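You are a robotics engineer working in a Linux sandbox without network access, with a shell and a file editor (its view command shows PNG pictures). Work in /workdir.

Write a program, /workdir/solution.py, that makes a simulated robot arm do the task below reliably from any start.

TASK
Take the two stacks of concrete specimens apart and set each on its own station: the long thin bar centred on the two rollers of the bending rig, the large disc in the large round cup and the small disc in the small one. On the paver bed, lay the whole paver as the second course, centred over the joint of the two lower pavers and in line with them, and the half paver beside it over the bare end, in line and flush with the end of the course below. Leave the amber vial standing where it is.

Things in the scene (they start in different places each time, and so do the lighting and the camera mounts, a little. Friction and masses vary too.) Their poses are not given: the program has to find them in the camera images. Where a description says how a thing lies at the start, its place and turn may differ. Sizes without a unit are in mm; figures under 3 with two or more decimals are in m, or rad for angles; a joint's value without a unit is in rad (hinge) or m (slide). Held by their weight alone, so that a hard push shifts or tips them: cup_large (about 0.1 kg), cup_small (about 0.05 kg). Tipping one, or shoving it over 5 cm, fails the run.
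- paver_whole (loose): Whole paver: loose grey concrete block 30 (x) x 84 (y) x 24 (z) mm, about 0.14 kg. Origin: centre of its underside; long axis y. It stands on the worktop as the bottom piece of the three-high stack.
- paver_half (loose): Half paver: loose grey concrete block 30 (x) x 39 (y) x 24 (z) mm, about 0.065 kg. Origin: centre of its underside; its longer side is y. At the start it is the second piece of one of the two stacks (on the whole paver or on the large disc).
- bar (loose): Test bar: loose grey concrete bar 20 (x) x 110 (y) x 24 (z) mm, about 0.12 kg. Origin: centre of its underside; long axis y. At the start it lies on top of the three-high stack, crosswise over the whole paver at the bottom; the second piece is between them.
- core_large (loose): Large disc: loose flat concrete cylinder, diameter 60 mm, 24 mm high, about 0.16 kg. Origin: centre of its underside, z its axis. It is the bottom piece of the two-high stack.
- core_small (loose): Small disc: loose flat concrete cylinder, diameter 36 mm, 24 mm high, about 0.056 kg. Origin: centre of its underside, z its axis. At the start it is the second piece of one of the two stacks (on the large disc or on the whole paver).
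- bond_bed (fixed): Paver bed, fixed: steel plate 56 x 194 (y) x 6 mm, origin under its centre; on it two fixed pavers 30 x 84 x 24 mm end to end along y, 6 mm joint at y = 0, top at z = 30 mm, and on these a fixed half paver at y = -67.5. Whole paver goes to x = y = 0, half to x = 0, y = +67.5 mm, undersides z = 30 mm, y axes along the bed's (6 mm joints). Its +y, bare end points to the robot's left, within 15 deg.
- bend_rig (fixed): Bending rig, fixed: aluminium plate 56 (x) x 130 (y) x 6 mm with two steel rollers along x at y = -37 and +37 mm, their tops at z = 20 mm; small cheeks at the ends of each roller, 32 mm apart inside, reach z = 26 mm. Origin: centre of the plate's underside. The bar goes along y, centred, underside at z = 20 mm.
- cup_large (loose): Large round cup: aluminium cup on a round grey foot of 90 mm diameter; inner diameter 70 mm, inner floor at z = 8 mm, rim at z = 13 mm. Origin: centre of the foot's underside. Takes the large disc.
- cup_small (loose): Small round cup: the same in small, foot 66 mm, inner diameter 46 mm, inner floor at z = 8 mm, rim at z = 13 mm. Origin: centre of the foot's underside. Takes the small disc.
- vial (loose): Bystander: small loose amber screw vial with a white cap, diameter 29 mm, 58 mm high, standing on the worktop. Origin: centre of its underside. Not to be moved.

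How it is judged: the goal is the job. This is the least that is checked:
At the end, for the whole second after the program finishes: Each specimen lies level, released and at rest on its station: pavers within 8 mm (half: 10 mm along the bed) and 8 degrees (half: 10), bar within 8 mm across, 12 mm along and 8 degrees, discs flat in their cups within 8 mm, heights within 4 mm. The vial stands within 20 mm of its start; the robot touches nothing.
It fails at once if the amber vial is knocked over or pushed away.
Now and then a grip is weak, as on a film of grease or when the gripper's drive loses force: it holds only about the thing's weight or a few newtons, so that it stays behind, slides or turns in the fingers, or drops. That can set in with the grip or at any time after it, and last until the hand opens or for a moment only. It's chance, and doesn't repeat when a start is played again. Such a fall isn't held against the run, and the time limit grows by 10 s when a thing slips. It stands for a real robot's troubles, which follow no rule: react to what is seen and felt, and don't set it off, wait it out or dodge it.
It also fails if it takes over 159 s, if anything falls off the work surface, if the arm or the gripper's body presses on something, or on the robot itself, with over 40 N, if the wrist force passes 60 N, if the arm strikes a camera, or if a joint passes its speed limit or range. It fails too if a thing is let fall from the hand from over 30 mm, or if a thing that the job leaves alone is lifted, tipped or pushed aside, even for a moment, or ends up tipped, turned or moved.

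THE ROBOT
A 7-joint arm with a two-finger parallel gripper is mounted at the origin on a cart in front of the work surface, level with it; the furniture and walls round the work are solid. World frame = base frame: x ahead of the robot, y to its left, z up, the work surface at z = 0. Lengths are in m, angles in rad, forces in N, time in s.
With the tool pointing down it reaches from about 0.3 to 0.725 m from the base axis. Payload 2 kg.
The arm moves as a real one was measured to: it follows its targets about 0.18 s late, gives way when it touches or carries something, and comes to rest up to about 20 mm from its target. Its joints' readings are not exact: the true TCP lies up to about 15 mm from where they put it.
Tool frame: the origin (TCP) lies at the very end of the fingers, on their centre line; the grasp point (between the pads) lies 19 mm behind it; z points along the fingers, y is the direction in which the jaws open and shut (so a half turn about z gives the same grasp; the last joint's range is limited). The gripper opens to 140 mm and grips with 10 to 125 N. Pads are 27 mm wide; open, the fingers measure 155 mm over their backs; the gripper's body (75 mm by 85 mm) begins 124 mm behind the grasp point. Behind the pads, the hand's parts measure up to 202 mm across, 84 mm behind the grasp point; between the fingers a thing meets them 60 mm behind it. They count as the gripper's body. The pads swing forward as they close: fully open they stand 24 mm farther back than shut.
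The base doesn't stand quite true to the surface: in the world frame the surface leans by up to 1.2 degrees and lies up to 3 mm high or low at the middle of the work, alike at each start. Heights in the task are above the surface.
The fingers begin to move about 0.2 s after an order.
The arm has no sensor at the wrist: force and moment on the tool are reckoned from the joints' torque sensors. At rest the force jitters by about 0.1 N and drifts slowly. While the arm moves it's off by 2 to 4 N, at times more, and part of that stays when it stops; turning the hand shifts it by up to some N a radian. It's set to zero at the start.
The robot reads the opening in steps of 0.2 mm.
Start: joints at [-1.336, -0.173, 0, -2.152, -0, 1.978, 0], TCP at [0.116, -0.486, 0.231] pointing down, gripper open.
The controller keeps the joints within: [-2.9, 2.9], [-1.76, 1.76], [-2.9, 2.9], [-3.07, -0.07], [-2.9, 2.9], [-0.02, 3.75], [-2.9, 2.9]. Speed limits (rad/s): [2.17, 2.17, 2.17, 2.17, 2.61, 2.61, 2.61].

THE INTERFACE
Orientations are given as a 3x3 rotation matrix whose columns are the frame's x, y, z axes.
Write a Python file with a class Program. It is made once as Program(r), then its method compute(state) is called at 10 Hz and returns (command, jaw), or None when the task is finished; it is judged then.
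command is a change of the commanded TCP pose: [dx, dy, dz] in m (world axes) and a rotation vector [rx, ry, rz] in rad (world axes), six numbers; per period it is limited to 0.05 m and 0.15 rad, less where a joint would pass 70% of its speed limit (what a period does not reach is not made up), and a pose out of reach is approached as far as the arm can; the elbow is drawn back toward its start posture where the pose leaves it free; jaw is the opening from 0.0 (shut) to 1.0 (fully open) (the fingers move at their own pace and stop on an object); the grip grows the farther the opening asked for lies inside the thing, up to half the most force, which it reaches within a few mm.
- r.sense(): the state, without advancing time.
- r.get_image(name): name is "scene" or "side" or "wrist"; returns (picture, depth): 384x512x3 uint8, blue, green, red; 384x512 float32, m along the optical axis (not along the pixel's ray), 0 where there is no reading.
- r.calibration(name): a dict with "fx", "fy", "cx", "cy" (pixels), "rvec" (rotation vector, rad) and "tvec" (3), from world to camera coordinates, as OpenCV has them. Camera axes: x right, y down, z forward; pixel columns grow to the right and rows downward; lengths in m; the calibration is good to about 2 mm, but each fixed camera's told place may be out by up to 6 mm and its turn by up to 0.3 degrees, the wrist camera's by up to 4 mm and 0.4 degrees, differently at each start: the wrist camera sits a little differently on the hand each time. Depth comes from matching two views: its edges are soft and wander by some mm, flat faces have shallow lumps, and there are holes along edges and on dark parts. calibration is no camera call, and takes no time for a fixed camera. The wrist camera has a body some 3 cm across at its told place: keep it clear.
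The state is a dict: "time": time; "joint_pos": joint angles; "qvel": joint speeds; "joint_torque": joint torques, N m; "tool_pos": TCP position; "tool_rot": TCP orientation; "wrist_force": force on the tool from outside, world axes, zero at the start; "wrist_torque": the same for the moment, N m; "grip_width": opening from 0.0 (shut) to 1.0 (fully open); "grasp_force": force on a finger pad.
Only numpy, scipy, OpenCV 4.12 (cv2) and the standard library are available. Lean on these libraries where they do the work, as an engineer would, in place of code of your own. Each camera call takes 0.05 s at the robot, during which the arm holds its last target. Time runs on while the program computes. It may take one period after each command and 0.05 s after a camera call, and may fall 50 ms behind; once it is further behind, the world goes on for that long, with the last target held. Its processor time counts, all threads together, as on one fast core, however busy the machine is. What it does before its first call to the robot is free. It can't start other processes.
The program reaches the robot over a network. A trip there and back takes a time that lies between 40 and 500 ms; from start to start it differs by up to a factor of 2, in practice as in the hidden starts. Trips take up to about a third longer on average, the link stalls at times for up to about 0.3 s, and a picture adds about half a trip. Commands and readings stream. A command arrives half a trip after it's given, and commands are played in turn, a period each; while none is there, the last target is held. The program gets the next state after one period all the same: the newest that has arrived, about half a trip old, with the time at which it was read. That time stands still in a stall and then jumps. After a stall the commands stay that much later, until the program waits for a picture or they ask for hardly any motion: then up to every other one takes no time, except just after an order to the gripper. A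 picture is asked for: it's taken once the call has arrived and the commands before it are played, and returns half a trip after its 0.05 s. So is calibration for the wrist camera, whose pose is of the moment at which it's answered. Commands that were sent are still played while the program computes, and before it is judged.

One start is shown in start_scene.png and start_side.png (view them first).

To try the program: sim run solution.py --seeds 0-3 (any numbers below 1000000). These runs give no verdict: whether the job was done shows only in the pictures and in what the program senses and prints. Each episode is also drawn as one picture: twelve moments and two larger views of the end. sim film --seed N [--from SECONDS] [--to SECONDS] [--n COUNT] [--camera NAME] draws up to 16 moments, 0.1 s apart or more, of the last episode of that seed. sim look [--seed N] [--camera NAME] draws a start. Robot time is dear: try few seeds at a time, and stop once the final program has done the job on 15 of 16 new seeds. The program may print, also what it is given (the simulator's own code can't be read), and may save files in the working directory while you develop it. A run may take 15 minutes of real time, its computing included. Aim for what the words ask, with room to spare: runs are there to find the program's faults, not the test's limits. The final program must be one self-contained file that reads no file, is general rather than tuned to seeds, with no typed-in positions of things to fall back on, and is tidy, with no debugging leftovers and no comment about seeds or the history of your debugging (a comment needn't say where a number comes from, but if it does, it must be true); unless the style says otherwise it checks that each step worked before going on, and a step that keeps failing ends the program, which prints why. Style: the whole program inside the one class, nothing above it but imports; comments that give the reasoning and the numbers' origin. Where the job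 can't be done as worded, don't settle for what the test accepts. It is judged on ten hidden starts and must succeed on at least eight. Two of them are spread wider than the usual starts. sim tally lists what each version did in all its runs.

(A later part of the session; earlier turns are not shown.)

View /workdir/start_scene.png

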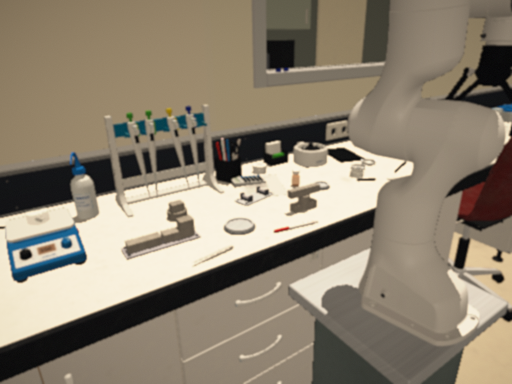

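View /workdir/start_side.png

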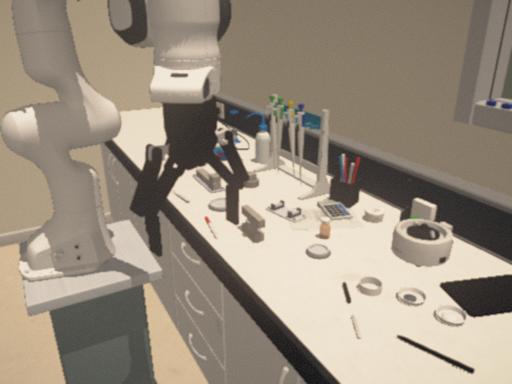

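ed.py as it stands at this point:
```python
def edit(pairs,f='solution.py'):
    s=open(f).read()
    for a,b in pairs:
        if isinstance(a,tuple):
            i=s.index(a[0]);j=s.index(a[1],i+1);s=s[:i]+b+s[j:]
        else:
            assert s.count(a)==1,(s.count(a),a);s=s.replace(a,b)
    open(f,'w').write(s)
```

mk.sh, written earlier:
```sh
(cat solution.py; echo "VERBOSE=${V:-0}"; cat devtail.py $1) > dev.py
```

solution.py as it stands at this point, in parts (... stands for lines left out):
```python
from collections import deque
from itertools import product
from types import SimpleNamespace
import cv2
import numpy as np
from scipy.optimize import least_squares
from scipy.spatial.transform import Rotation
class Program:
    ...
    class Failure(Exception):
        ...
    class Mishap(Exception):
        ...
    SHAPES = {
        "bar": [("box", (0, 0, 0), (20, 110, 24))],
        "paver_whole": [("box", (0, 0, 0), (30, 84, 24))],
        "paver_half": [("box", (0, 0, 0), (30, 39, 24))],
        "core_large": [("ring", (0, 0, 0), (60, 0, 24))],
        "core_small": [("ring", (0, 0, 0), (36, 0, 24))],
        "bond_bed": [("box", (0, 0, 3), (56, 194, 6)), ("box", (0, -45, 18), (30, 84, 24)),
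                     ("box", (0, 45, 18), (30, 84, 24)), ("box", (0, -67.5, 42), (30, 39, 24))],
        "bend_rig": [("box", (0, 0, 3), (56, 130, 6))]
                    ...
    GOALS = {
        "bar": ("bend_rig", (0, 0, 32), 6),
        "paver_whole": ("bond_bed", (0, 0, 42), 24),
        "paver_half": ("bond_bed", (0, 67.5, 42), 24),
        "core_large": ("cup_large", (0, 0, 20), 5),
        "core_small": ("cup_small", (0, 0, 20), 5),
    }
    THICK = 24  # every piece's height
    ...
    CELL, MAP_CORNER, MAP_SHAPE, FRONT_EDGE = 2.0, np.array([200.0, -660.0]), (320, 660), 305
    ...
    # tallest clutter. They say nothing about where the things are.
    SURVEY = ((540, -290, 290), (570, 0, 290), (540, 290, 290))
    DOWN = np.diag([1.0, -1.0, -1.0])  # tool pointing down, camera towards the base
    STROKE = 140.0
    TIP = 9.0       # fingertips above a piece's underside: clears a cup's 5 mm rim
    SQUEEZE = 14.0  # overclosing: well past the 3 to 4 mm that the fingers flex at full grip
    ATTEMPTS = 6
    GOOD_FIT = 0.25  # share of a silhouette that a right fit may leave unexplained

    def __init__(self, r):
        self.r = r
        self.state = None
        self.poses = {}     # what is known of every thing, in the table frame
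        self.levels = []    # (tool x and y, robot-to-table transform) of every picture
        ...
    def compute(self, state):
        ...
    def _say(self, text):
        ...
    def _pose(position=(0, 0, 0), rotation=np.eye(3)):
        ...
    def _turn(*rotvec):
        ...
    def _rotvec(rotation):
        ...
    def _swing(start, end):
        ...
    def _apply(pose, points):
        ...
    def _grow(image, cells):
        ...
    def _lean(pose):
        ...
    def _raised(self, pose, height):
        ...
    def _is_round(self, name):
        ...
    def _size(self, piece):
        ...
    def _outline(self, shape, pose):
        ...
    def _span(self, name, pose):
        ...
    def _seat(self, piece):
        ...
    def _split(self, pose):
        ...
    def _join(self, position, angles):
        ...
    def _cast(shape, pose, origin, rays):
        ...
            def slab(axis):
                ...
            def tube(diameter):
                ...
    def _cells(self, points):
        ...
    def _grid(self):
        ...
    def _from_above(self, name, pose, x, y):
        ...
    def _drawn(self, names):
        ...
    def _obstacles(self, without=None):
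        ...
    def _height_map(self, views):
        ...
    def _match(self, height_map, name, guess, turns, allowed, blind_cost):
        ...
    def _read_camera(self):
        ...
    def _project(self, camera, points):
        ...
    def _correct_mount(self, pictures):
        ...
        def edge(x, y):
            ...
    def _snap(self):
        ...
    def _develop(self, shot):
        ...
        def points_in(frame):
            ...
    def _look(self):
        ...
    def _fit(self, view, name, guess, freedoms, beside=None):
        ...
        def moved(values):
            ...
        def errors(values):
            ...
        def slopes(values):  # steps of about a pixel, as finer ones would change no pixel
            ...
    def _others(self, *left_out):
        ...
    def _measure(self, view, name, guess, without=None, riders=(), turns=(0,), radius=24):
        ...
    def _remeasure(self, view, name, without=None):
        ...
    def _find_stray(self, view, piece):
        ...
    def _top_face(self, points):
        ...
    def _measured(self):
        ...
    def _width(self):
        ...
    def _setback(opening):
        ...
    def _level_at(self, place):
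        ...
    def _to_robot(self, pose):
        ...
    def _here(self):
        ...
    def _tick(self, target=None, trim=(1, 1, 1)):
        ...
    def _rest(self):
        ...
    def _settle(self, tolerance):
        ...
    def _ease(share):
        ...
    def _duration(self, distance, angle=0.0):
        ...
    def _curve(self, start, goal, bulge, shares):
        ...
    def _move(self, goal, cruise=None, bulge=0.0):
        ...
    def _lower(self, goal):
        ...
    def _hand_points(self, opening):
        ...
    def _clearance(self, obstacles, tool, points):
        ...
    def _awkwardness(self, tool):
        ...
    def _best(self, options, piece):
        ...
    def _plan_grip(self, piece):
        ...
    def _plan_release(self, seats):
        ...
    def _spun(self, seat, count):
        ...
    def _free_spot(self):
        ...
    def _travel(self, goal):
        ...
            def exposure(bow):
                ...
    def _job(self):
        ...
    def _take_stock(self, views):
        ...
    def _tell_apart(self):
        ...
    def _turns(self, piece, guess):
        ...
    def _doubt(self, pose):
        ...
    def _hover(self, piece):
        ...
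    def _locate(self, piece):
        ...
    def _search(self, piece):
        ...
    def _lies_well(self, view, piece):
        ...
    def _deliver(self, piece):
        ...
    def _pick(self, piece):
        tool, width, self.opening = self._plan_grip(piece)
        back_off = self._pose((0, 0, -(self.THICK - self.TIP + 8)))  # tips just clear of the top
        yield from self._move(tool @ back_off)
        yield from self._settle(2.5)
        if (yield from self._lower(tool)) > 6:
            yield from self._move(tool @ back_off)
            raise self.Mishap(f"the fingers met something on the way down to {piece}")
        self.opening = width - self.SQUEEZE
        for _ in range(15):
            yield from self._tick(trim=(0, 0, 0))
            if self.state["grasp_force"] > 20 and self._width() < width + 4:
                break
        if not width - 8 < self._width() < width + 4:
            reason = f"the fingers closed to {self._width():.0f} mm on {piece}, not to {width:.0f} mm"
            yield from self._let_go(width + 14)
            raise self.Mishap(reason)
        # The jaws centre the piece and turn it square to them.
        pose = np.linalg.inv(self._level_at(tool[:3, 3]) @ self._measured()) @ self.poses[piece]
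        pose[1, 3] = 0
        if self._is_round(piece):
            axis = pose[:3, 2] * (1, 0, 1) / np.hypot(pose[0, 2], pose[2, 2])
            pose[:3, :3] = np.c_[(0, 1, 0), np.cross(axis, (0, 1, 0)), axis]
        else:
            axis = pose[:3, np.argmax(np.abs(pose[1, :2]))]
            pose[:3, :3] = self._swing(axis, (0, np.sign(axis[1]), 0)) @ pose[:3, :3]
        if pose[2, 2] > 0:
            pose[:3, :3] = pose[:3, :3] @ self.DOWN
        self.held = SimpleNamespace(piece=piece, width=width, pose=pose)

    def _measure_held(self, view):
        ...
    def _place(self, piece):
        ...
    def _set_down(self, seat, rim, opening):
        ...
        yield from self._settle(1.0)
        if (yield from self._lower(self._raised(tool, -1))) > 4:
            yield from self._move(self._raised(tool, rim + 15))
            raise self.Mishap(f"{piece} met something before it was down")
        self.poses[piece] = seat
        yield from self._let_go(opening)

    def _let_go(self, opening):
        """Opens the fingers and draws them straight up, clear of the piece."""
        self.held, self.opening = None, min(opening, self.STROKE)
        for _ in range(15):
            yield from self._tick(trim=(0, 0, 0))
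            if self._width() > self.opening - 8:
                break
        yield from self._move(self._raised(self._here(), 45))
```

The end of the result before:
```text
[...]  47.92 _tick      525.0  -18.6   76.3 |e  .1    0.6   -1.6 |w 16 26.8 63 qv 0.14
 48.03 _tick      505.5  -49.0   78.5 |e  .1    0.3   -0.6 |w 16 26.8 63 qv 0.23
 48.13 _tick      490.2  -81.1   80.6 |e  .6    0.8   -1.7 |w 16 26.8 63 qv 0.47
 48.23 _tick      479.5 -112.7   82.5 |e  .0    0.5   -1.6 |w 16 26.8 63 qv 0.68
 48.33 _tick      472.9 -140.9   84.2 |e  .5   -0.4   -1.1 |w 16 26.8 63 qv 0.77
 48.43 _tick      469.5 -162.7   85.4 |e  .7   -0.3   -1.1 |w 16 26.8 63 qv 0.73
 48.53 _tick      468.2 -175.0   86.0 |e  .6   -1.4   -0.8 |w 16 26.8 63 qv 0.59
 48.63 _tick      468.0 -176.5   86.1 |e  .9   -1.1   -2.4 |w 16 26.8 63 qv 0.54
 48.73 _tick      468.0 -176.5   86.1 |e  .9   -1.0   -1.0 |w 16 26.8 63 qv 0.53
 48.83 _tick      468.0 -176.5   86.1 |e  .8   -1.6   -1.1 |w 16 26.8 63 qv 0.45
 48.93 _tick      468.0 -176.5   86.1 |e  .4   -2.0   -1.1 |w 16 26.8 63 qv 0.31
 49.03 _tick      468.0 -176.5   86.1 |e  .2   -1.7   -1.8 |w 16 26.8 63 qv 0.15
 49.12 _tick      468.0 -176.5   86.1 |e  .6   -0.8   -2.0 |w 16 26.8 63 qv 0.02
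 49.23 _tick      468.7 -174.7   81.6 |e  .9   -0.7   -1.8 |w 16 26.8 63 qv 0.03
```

```bash
cd /workdir; python3 - <<'E'
from ed import edit
edit([('GOOD_FIT = 0.25','GOOD_FIT = 0.15'),
(('        self.opening = width - self.SQUEEZE','        if not width - 8'),'''        # A sound grip reads over 60 N. If it feels weak, it is let go and taken once more.
        if not (yield from self._close(width)):
            self._say(f"the grip on {piece} feels weak; gripping again")
            yield from self._open(width + 14)
            yield from self._close(width)
'''),
(('    def _let_go','        yield from self._move(self._raised(self._here(), 45))'),'''    def _close(self, width):
        """Closes on something of that width; tells whether the force came up."""
        self.opening, touching = width - self.SQUEEZE, 0
        for _ in range(20):
            yield from self._tick(trim=(0, 0, 0))
            touching += self._width() < width + 2
            if self.state["grasp_force"] > 40 or touching > 3:
                break
        return self.state["grasp_force"] > 40

    def _open(self, opening):
        self.held, self.opening = None, min(opening, self.STROKE)
        for _ in range(20):
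            yield from self._tick(trim=(0, 0, 0))
            if self._width() > self.opening - 8:
                break

    def _let_go(self, opening):
        """Opens the fingers and draws them straight up, clear of the piece."""
        yield from self._open(opening)
'''),
])
edit([("m>.12","m>.07")],'devtail.py')
E
cat > t_drop.py <<'E'

Dev=Program
class Program(Dev):
    """dev only: lets go of each piece once while carrying it"""
    def __init__(s,r):
        super().__init__(r); s.done=set(); s.n=0; s.opn=0
    def compute(s,st):
        if s.opn: st=dict(st,grasp_force=63.)
        out=super().compute(st)
        if out is None: return out
        if s.held and s.held.piece not in s.done:
            s.n+=1
            if s.n==1: s.when=int(np.random.default_rng(int(st['time']*1000)).integers(4,24))
            if s.n>=s.when: s.done.add(s.held.piece); s.n=0; s.opn=2; s.w=s.held.width; print('DROP',s.held.piece,st['time'],s.target[:3,3])
        if s.opn:
            s.opn-=1; return out[0],(s.w+3)/140
        return out
E
V=0 sh mk.sh t_drop.py; sim run dev.py --seeds 5-6
```

```text
seed 5: ran (108.49 s, 3.87 s of it while the program computed)
  peaks (forces smoothed over 0.04 s; joint_speed as a share of its limit): {'wrist_N': 10.17, 'joint_speed': 0.53}
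  printed:
    mount [ -79.   -12.6 -223.3] [2.5 0.9 1.1]
    survey bond_bed [614. 108.   0.] -5 0.07
    survey bar [546. 258.  60.] 172 0.09
    survey bend_rig [510. -58.   0.] 165 0.08
    survey vial [618. 254.   0.] 0 0.10
    survey core_large [ 500. -296.   12.] 0 0.04
    survey cup_large [494. 106.   0.] 0 0.04
    survey cup_small [ 622. -250.    0.] 0 0.03
       15.1 shot 3 fit paver_half [ 500.5 -291.7   35.3] yaw 0.6 lean 2.4 misfit 0.229 moved [ 0.5  0.3 -0.7]
    DROP core_small 21.4583 [ 624.8 -244.7   37.1]
       WEAK 21.9 F 0.0 w 38.8
    [ 24.7 s] core_small met something before it was down
       WEAK 24.8 F 13.0 w 33.5
       held core_small [-1.2  0.6 -1.3] [-3.6  0.5  9.6] lean 1.3 F 61
    [ 31.5 s] core_small is off its seat by -1.9, 0.6, -0.6 mm, lean 0.0, twist 0.0 deg
    DROP bar 40.5917 [444.4   6.5  77.5]
       WEAK 41.2 F 0.0 w 22.9
    [ 41.4 s] bar slipped out of the fingers
       44.4 shot 9 fit bar [443.9  -1.1  13.3] yaw 6.3 lean 89.5 misfit 0.150 moved [-0.3 -0.3 -0.3]
       44.4 shot 9 fit bar [443.9  -1.1  13.3] yaw 6.3 lean 89.5 misfit 0.156 moved [0. 0. 0.]
       44.4 shot 9 fit bar [441.  -22.  -25.3] yaw 170.3 lean 65.6 misfit 0.838 moved [ -2.7 -21.1   6.1]
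       44.4 shot 9 fit bar [435.1 -43.8   9.6] yaw 168.8 lean 4.7 misfit 0.294 moved [ -5.9 -21.8  34.9]
    [ 44.4 s] found bar at [444.  -2.  12.], leaning 0 deg
       WEAK 53.1 F 13.2 w 19.3
    [ 59.4 s] bar is off its seat by -2.9, -0.8, -0.5 mm, lean 0.0, twist 0.1 deg
    DROP paver_half 65.8833 [544.7 170.7  86.9]
       WEAK 66.3 F 0.0 w 32.8
    [ 66.6 s] paver_half slipped out of the fingers
       70.2 shot 14 fit paver_half [543.5 150.   11.4] yaw -36.3 lean 78.8 misfit 0.090 moved [-1.9  1.   1. ]
       70.2 shot 14 fit paver_half [543.5 150.   11.4] yaw -36.7 lean 79.0 misfit 0.082 moved [-0.  0.  0.]
       70.2 shot 14 fit paver_half [540.7 149.5   8.8] yaw -150.0 lean 79.4 misfit 0.491 moved [-4.2  0.6  2.9]
       70.2 shot 14 fit paver_half [540.7 149.5   8.8] yaw -149.7 lean 79.3 misfit 0.389 moved [ 0.  0. -0.]
    [ 70.2 s] found paver_half at [544. 149.  14.], leaning 5 deg
       70.2 shot 14 fit vial [615.5 259.8   0. ] yaw 0.0 lean 0.0 misfit 0.100 moved [-0.5  1.8  0. ]
    [ 86.3 s] paver_half is off its seat by 0.7, -1.3, -0.3 mm, lean 0.0, twist 1.8 deg
    DROP paver_whole 93.9917 [611.  119.2  96.7]
       WEAK 94.5 F 22.2 w 28.9
    [ 95.0 s] paver_whole slipped out of the fingers
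       98.9 shot 20 fit paver_whole [704.2 120.  -16.7] yaw 110.0 lean 89.9 misfit 1.092 moved [-0.8  0.7  1.7]
       98.9 shot 20 fit paver_whole [697.1 123.2 -14.1] yaw 109.8 lean 80.7 misfit 1.243 moved [-7.1  3.2  2.5]
       98.9 shot 20 fit paver_whole [693.9 121.3 -12.7] yaw -133.0 lean 70.7 misfit 1.171 moved [-11.2   2.    5.7]
       98.9 shot 20 fit paver_whole [694.6 120.7 -13.2] yaw -126.0 lean 71.4 misfit 1.093 moved [ 0.8 -0.6 -0.5]
       98.9 shot 20 fit paver_whole [702.9 118.6   9.7] yaw -3.3 lean 84.0 misfit 0.160 moved [-1.5 -1.1  1.1]
       98.9 shot 20 fit paver_whole [702.9 118.6   9.7] yaw -3.3 lean 84.0 misfit 0.150 moved [-0.  0. -0.]
       98.9 shot 20 fit paver_whole [798.7 272.5  70.5] yaw -133.0 lean 62.9 misfit 1.696 moved [-12.1   1.8  14.8]
       98.9 shot 20 fit paver_whole [790.2 272.2  87.1] yaw -81.0 lean 84.6 misfit 1.470 moved [-8.5 -0.3 16.6]
       98.9 shot 20 fit paver_whole [790.9 283.3  66. ] yaw -120.6 lean 50.9 misfit 1.807 moved [-19.9  12.5  10.3]
       98.9 shot 20 fit paver_whole [746.4 263.4 102.5] yaw -136.5 lean 72.1 misfit 1.113 moved [-44.5 -19.9  36.6]
       98.9 shot 20 fit paver_whole [785.7 267.9  83. ] yaw 113.6 lean 88.4 misfit 1.094 moved [-5.3 -5.5  9.2]
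       98.9 shot 20 fit paver_whole [776.4 265.9  87.7] yaw 91.4 lean 89.9 misfit 1.080 moved [-9.3 -2.   4.7]
       100.6 shot 21 fit paver_whole [752.2 284.5 251. ] yaw 117.6 lean 14.2 misfit 0.690 moved [ 3.2 11.6 -4.8]
       100.6 shot 21 fit paver_whole [752.2 284.5 251. ] yaw 117.6 lean 14.2 misfit 0.707 moved [0. 0. 0.]
       100.6 shot 21 fit paver_whole [751.7 282.  248.3] yaw 3.4 lean 84.7 misfit 0.743 moved [ 3.7  9.1 -4.7]
       100.6 shot 21 fit paver_whole [751.6 282.2 248.3] yaw 3.7 lean 84.8 misfit 0.722 moved [-0.1  0.2  0.1]
       100.6 shot 21 fit paver_whole [733.1 274.7 255.3] yaw 76.9 lean 54.0 misfit 0.801 moved [-6.3  1.7 27.9]
       100.6 shot 21 fit paver_whole [729.3 272.3 256.9] yaw 87.4 lean 54.7 misfit 0.688 moved [-3.8 -2.4  1.6]
       100.6 shot 21 fit paver_whole [704.3 116.9 -16.2] yaw 79.9 lean 89.4 misfit 1.205 moved [-1.3 -2.6  2.4]
       100.6 shot 21 fit paver_whole [699.1 109.2 -12.8] yaw 80.6 lean 84.2 misfit 1.336 moved [-5.2 -7.7  3.4]
       100.6 shot 21 fit paver_whole [707.3 119.5 -17.3] yaw 169.3 lean 86.7 misfit 1.123 moved [ 1.7 -0.   1.3]
       100.6 shot 21 fit paver_whole [705.2  88.7   6. ] yaw 178.8 lean 22.7 misfit 1.050 moved [ -2.1 -30.7  23.3]
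       100.6 shot 21 fit paver_whole [703.3 112.3   9.6] yaw -5.6 lean 84.4 misfit 0.089 moved [-1.3 -8.1  1.2]
       100.6 shot 21 fit paver_whole [703.3 112.3   9.6] yaw -4.3 lean 84.1 misfit 0.076 moved [ 0. -0.  0.]
       100.6 shot 21 fit paver_whole [654.2 496.5  37.6] yaw -99.6 lean 51.1 misfit 1.450 moved [-18.9 -22.5  11.3]
       100.6 shot 21 fit paver_whole [644.9 483.9  47.9] yaw -84.3 lean 18.3 misfit 0.844 moved [ -9.3 -12.6  10.2]
       100.6 shot 21 fit paver_whole [652.2 493.1  40.3] yaw 169.6 lean 86.6 misfit 1.240 moved [-20.9 -25.9  14. ]
       100.6 shot 21 fit paver_whole [646.5 487.3  45.3] yaw 137.4 lean 83.3 misfit 0.556 moved [-5.6 -5.8  5.1]
       100.6 shot 21 fit paver_whole [650.7 490.8  47.9] yaw -91.7 lean 4.1 misfit 0.329 moved [-19.1  -6.4   5.9]
       100.6 shot 21 fit paver_whole [647.5 491.7  49.4] yaw -92.0 lean 1.5 misfit 0.234 moved [-3.1  0.9  1.4]
       102.8 shot 22 fit paver_whole [704.7 129.3 -16.5] yaw -146.7 lean 85.9 misfit 0.848 moved [-1.3  7.2  1.8]
       102.8 shot 22 fit paver_whole [703.5 130.3 -16.4] yaw -145.6 lean 83.6 misfit 0.859 moved [-1.2  0.9  0.1]
       102.8 shot 22 fit paver_whole [703.6 129.8 -16.6] yaw -86.3 lean 84.5 misfit 0.720 moved [-2.4  7.7  1.7]
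       102.8 shot 22 fit paver_whole [703.6 129.8 -16.6] yaw -86.3 lean 84.5 misfit 0.666 moved [0. 0. 0.]
       102.8 shot 22 fit paver_whole [694.6 107.6   9.7] yaw -31.1 lean 85.8 misfit 0.456 moved [-10.7 -15.    1. ]
       102.8 shot 22 fit paver_whole [707.1 116.2   9.4] yaw 0.1 lean 87.3 misfit 0.103 moved [12.5  8.6 -0.3]
       102.8 shot 22 fit paver_whole [773.9  81.5 216.4] yaw -131.1 lean 82.4 misfit 1.106 moved [-14.3   5.6   1.8]
       102.8 shot 22 fit paver_whole [767.2  86.7 222.9] yaw -135.2 lean 82.5 misfit 0.961 moved [-6.7  5.3  6.5]
       102.8 shot 22 fit paver_whole [761.2  89.8 227.1] yaw 123.6 lean 40.1 misfit 1.021 moved [-27.   13.9  12.5]
       102.8 shot 22 fit paver_whole [751.7  94.8 232.5] yaw 133.0 lean 51.0 misfit 0.694 moved [-9.5  5.   5.4]
       102.8 shot 22 fit paver_whole [734.4  85.8 240.5] yaw -141.3 lean 73.1 misfit 0.821 moved [-36.3  24.2  11.1]
       102.8 shot 22 fit paver_whole [729.5  88.  230.4] yaw -139.9 lean 83.6 misfit 0.475 moved [ -4.9   2.1 -10.1]
       106.9 shot 23 fit paver_whole [767.4  11.9 212.3] yaw 117.4 lean 89.8 misfit 0.658 moved [ 1.3 -3.4  9.6]
       106.9 shot 23 fit paver_whole [768.6  12.5 212.7] yaw 114.5 lean 86.4 misfit 0.578 moved [1.2 0.5 0.4]
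       106.9 shot 23 fit paver_whole [769.9  12.9 213. ] yaw -161.8 lean 58.1 misfit 0.865 moved [ 3.8 -2.4 10.3]
       106.9 shot 23 fit paver_whole [769.7  10.8 213.2] yaw -167.2 lean 60.4 misfit 0.669 moved [-0.2 -2.1  0.2]
       106.9 shot 23 fit paver_whole [761.7  35.1 223.4] yaw 41.1 lean 56.6 misfit 0.440 moved [ 5.1  5.8 -4.1]
       106.9 shot 23 fit paver_whole [762.7  37.1 224.1] yaw 34.7 lean 55.9 misfit 0.513 moved [1.1 2.  0.7]
       106.9 shot 23 fit paver_whole [700.9 121.4 -16. ] yaw -88.4 lean 89.8 misfit 0.950 moved [-1.4 -0.2  2.5]
       106.9 shot 23 fit paver_whole [700.5 119.9 -14.7] yaw -87.0 lean 89.6 misfit 1.000 moved [-0.4 -1.5  1.3]
       106.9 shot 23 fit paver_whole [705.1 117.5 -13. ] yaw 170.2 lean 80.1 misfit 1.141 moved [ 2.9 -4.2  5.5]
       106.9 shot 23 fit paver_whole [703.3  94.4   6.1] yaw 174.1 lean 30.3 misfit 0.743 moved [ -1.9 -23.   19.1]
       106.9 shot 23 fit paver_whole [699.2 107.2   9.2] yaw -2.6 lean 85.0 misfit 0.072 moved [ -3.5 -14.6   0.7]
       106.9 shot 23 fit paver_whole [697.1  73.1 -11.6] yaw 167.8 lean 67.4 misfit 0.610 moved [ 1.3 -6.7  6.8]
       106.9 shot 23 fit paver_whole [697.3  73.4 -11. ] yaw 168.1 lean 66.9 misfit 0.669 moved [0.2 0.2 0.6]
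       106.9 shot 23 fit paver_whole [695.2  82.9 -16.5] yaw -91.5 lean 87.6 misfit 0.364 moved [-0.6  3.1  1.9]
       106.9 shot 23 fit paver_whole [695.4  83.1 -16.1] yaw -91.8 lean 88.3 misfit 0.481 moved [0.1 0.2 0.4]
       106.9 shot 23 fit paver_whole [718.7  82.3  -8.3] yaw 31.8 lean 74.0 misfit 0.406 moved [ 22.1   2.3 -16.9]
       106.9 shot 23 fit paver_whole [715.   83.1  -9. ] yaw 18.5 lean 80.2 misfit 0.615 moved [-3.6  0.9 -0.7]
    [106.9 s] stopped: paver_whole is nowhere to be seen
    tag 14919 cpu 4.0
seed 6: ran (34.75 s, 2.48 s of it while the program computed)
  peaks (forces smoothed over 0.04 s; joint_speed as a share of its limit): {'wrist_N': 5.84, 'joint_speed': 0.52}
  printed:
    mount [ -82.2  -12.5 -218.9] [-0.7  1.   5.6]
    survey bond_bed [598. -50.   0.] -5 0.08
    survey bar [658. 210.  60.] 0 0.27
    survey bend_rig [ 526. -250.    0.] 172 0.07
    survey vial [486.  40.   0.] 0 0.19
    survey core_large [ 618. -312.   12.] 0 0.08
    survey cup_large [490. 252.   0.] 0 0.02
    survey cup_small [ 382. -446.    0.] 0 0.03
       15.0 shot 3 fit core_small [ 617.2 -303.7   35.9] yaw -0.0 lean 2.3 misfit 0.259 moved [ 1.2  0.3 -0.1]
    DROP paver_half 20.6583 [600.7  18.1  93.9]
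       WEAK 21.2 F 0.0 w 32.8
       held paver_half [-0.6  0.  -3.2] [ 0.7  0.4 34.2] lean 36.3 F 0
    [ 21.7 s] paver_half slipped out of the fingers
       24.8 shot 6 fit paver_half [514.4  40.2   4.6] yaw -80.8 lean 75.8 misfit 0.265 moved [-1.3 -1.5  0.6]
       24.8 shot 6 fit paver_half [514.3  40.3   4.6] yaw -80.2 lean 75.9 misfit 0.454 moved [-0.   0.1 -0.1]
       24.8 shot 6 fit paver_half [512.4  39.8   8.1] yaw 170.9 lean 80.6 misfit 0.408 moved [-3.4 -1.7 -0.4]
       24.8 shot 6 fit paver_half [512.3  39.8   8.1] yaw 170.7 lean 80.6 misfit 0.559 moved [-0.  0.  0.]
       24.8 shot 6 fit paver_half [510.   43.4   5.6] yaw -162.4 lean 73.7 misfit 0.474 moved [-5.7  1.8  1.5]
       24.8 shot 6 fit paver_half [510.   43.4   5.6] yaw -162.4 lean 73.7 misfit 0.565 moved [0. 0. 0.]
       24.8 shot 6 fit paver_half [457.8  46.4  37.4] yaw 173.7 lean 88.3 misfit 0.393 moved [ 0.5 -0.3 -0.4]
       24.8 shot 6 fit paver_half [457.8  46.4  37.4] yaw 173.7 lean 88.3 misfit 0.470 moved [0. 0. 0.]
       24.8 shot 6 fit paver_half [457.3  46.7  37.7] yaw -90.0 lean 89.1 misfit 0.445 moved [ 0.  0. -0.]
       24.8 shot 6 fit paver_half [457.3  46.7  37.7] yaw -90.1 lean 89.2 misfit 0.446 moved [ 0.  0. -0.]
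       24.8 shot 6 fit paver_half [462.9  45.9  41.7] yaw -62.6 lean 86.3 misfit 0.363 moved [ 5.6 -0.9 -0.5]
       24.8 shot 6 fit paver_half [463.5  45.   41.7] yaw -16.0 lean 89.5 misfit 0.480 moved [ 0.7 -0.9 -0.1]
       24.8 shot 6 fit paver_half [790.1 184.7  77.1] yaw 172.5 lean 45.7 misfit 0.709 moved [ 1.1 -7.3  8.8]
       24.8 shot 6 fit paver_half [782.2 171.8  99.1] yaw 173.2 lean 53.7 misfit 1.302 moved [ -8.  -12.9  22. ]
       24.8 shot 6 fit paver_half [794.5 191.3  69. ] yaw 83.5 lean 41.0 misfit 0.685 moved [ 2.7 -0.3  4.3]
       24.8 shot 6 fit paver_half [792.9 180.   80.4] yaw 76.2 lean 40.4 misfit 1.061 moved [ -1.6 -11.3  11.4]
       24.8 shot 6 fit paver_half [790.  179.6  82.7] yaw 76.7 lean 68.7 misfit 0.786 moved [  2.8 -12.6  12. ]
       24.8 shot 6 fit paver_half [780.9 167.7 110.7] yaw 104.1 lean 81.5 misfit 1.458 moved [ -9.1 -11.9  28. ]
       26.5 shot 7 fit paver_half [758.9 285.2 250.1] yaw -27.6 lean 77.7 misfit 1.078 moved [-11.5   9.1   3.4]
       26.5 shot 7 fit paver_half [757.3 282.9 251.4] yaw -29.2 lean 77.8 misfit 0.865 moved [-1.6 -2.3  1.3]
       26.5 shot 7 fit paver_half [755.4 286.  253.2] yaw 9.3 lean 7.6 misfit 1.054 moved [-14.4   9.8   3.5]
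       26.5 shot 7 fit paver_half [755.  285.6 253.1] yaw 8.4 lean 8.3 misfit 0.843 moved [-0.4 -0.4 -0.2]
       26.5 shot 7 fit paver_half [757.1 283.1 246.1] yaw 101.3 lean 86.7 misfit 1.113 moved [-14.    7.3   3.7]
       26.5 shot 7 fit paver_half [750.5 282.  251.5] yaw 102.3 lean 83.7 misfit 1.128 moved [-6.6 -1.1  5.5]
       26.5 shot 7 fit paver_half [507.1  35.4   5.9] yaw -159.1 lean 82.7 misfit 0.769 moved [-1.7  0.5  1. ]
       26.5 shot 7 fit paver_half [507.1  35.9   5.9] yaw -158.5 lean 80.0 misfit 0.753 moved [ 0.   0.4 -0. ]
       26.5 shot 7 fit paver_half [507.2  34.5   9.5] yaw -84.3 lean 82.2 misfit 0.571 moved [-1.9 -0.3  0.1]
       26.5 shot 7 fit paver_half [506.7  34.4   9.4] yaw -74.2 lean 79.7 misfit 0.596 moved [-0.4 -0.  -0. ]
       26.5 shot 7 fit paver_half [507.2  34.4   5.8] yaw 103.7 lean 71.6 misfit 0.823 moved [-1.6 -0.5  1. ]
       26.5 shot 7 fit paver_half [507.2  34.6   6. ] yaw 104.1 lean 71.6 misfit 0.762 moved [0.  0.2 0.1]
       26.5 shot 7 fit paver_half [458.1  40.9  37.8] yaw 90.8 lean 89.2 misfit 0.402 moved [-0.2 -0.3  0.2]
       26.5 shot 7 fit paver_half [458.1  40.9  37.8] yaw 90.8 lean 89.2 misfit 0.376 moved [0. 0. 0.]
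       26.5 shot 7 fit paver_half [459.7  41.1  37.3] yaw 179.5 lean 86.7 misfit 0.460 moved [ 1.4 -0.1 -0.3]
       26.5 shot 7 fit paver_half [459.7  41.1  37.3] yaw 179.5 lean 86.7 misfit 0.591 moved [0. 0. 0.]
       26.5 shot 7 fit paver_half [458.   41.3  41.4] yaw -63.8 lean 87.8 misfit 0.549 moved [-0.3  0.4 -0.8]
       26.5 shot 7 fit paver_half [458.   41.3  41.4] yaw -63.8 lean 87.8 misfit 0.591 moved [0. 0. 0.]
       29.0 shot 8 fit paver_half [515.4  43.6   5.3] yaw -160.4 lean 88.6 misfit 0.701 moved [0.4 2.7 1.2]
       29.0 shot 8 fit paver_half [514.8  44.    5.7] yaw -162.1 lean 83.4 misfit 0.581 moved [-0.6  0.4  0.4]
       29.0 shot 8 fit paver_half [516.1  42.9   5.1] yaw 111.1 lean 81.8 misfit 0.521 moved [1.1 2.  1. ]
       29.0 shot 8 fit paver_half [516.1  42.9   5.1] yaw 111.1 lean 81.8 misfit 0.479 moved [0. 0. 0.]
       29.0 shot 8 fit paver_half [510.2  41.3  11.7] yaw 110.5 lean 3.8 misfit 0.460 moved [-4.4  0.   0.1]
       29.0 shot 8 fit paver_half [510.2  41.3  11.7] yaw 110.5 lean 3.8 misfit 0.491 moved [0. 0. 0.]
       29.0 shot 8 fit paver_half [463.8  47.7  36.4] yaw 152.5 lean 88.9 misfit 0.593 moved [ 3.1  0.5 -0.9]
       29.0 shot 8 fit paver_half [464.2  47.8  36.7] yaw 148.9 lean 89.6 misfit 0.689 moved [0.4 0.1 0.2]
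       29.0 shot 8 fit paver_half [461.6  48.1  36.5] yaw -98.1 lean 83.9 misfit 0.541 moved [ 0.9  0.9 -0.9]
       29.0 shot 8 fit paver_half [461.6  48.2  36.3] yaw -99.3 lean 84.3 misfit 0.589 moved [-0.   0.1 -0.2]
       29.0 shot 8 fit paver_half [469.1  45.5  38.9] yaw -31.4 lean 87.4 misfit 0.475 moved [ 8.6 -2.2 -3. ]
       29.0 shot 8 fit paver_half [469.6  45.5  39.1] yaw -39.8 lean 86.1 misfit 0.579 moved [0.5 0.1 0.2]
       33.2 shot 9 fit paver_half [503.   28.9   8.6] yaw 179.7 lean 86.8 misfit 0.285 moved [-7.  -0.3  0.3]
       33.2 shot 9 fit paver_half [502.8  28.9   8.7] yaw 174.5 lean 85.8 misfit 0.402 moved [-0.2  0.   0.1]
       33.2 shot 9 fit paver_half [503.4  31.6  10.7] yaw 167.0 lean 3.0 misfit 0.465 moved [-6.6  2.2 -0.6]
       33.2 shot 9 fit paver_half [503.6  31.7  10.8] yaw 167.1 lean 2.3 misfit 0.610 moved [0.3 0.1 0.1]
       33.2 shot 9 fit paver_half [506.5  29.9   4.6] yaw -117.2 lean 85.9 misfit 0.559 moved [-3.8  0.9  0.8]
       33.2 shot 9 fit paver_half [506.4  29.8   4.7] yaw -117.4 lean 85.8 misfit 0.708 moved [-0.  -0.1  0. ]
       33.2 shot 9 fit paver_half [759.2  24.5 229.3] yaw 69.8 lean 18.4 misfit 0.730 moved [ 8.7 -6.4  6.2]
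       33.2 shot 9 fit paver_half [760.3  22.4 230.4] yaw 64.9 lean 18.0 misfit 0.589 moved [ 1.1 -2.1  1.2]
       33.2 shot 9 fit paver_half [756.9  25.6 226. ] yaw 140.1 lean 78.4 misfit 0.798 moved [ 5.8 -4.4  5.7]
       33.2 shot 9 fit paver_half [758.3  22.7 228.5] yaw 147.9 lean 81.2 misfit 0.717 moved [ 1.3 -2.9  2.6]
       33.2 shot 9 fit paver_half [761.3  26.4 221.2] yaw -178.2 lean 74.4 misfit 0.785 moved [ 9.2 -2.4  5.2]
       33.2 shot 9 fit paver_half [763.8  22.6 225.5] yaw 178.1 lean 68.6 misfit 0.688 moved [ 2.5 -3.8  4.2]
       33.2 shot 9 fit paver_half [451.5  38.   37.2] yaw -178.6 lean 88.2 misfit 0.327 moved [-1.1 -1.8 -0.6]
       33.2 shot 9 fit paver_half [451.5  38.   37.2] yaw -178.6 lean 88.2 misfit 0.267 moved [0. 0. 0.]
       33.2 shot 9 fit paver_half [453.2  39.   36.1] yaw -93.6 lean 90.0 misfit 0.280 moved [ 0.6 -0.7 -1.6]
       33.2 shot 9 fit paver_half [453.2  39.   36.1] yaw -93.4 lean 90.0 misfit 0.301 moved [-0. -0. -0.]
       33.2 shot 9 fit paver_half [452.4  39.1  37.6] yaw 80.0 lean 67.5 misfit 0.626 moved [-0.4 -0.5 -4.6]
       33.2 shot 9 fit paver_half [452.4  39.1  37.6] yaw 80.0 lean 67.5 misfit 0.737 moved [0. 0. 0.]
    [ 33.2 s] stopped: paver_half is nowhere to be seen
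    tag 13608 cpu 2.3
seed 5 drawn, picture: /workdir/pics/film_7_5.png
seed 6 drawn, picture: /workdir/pics/film_7_6.png
2 run
```

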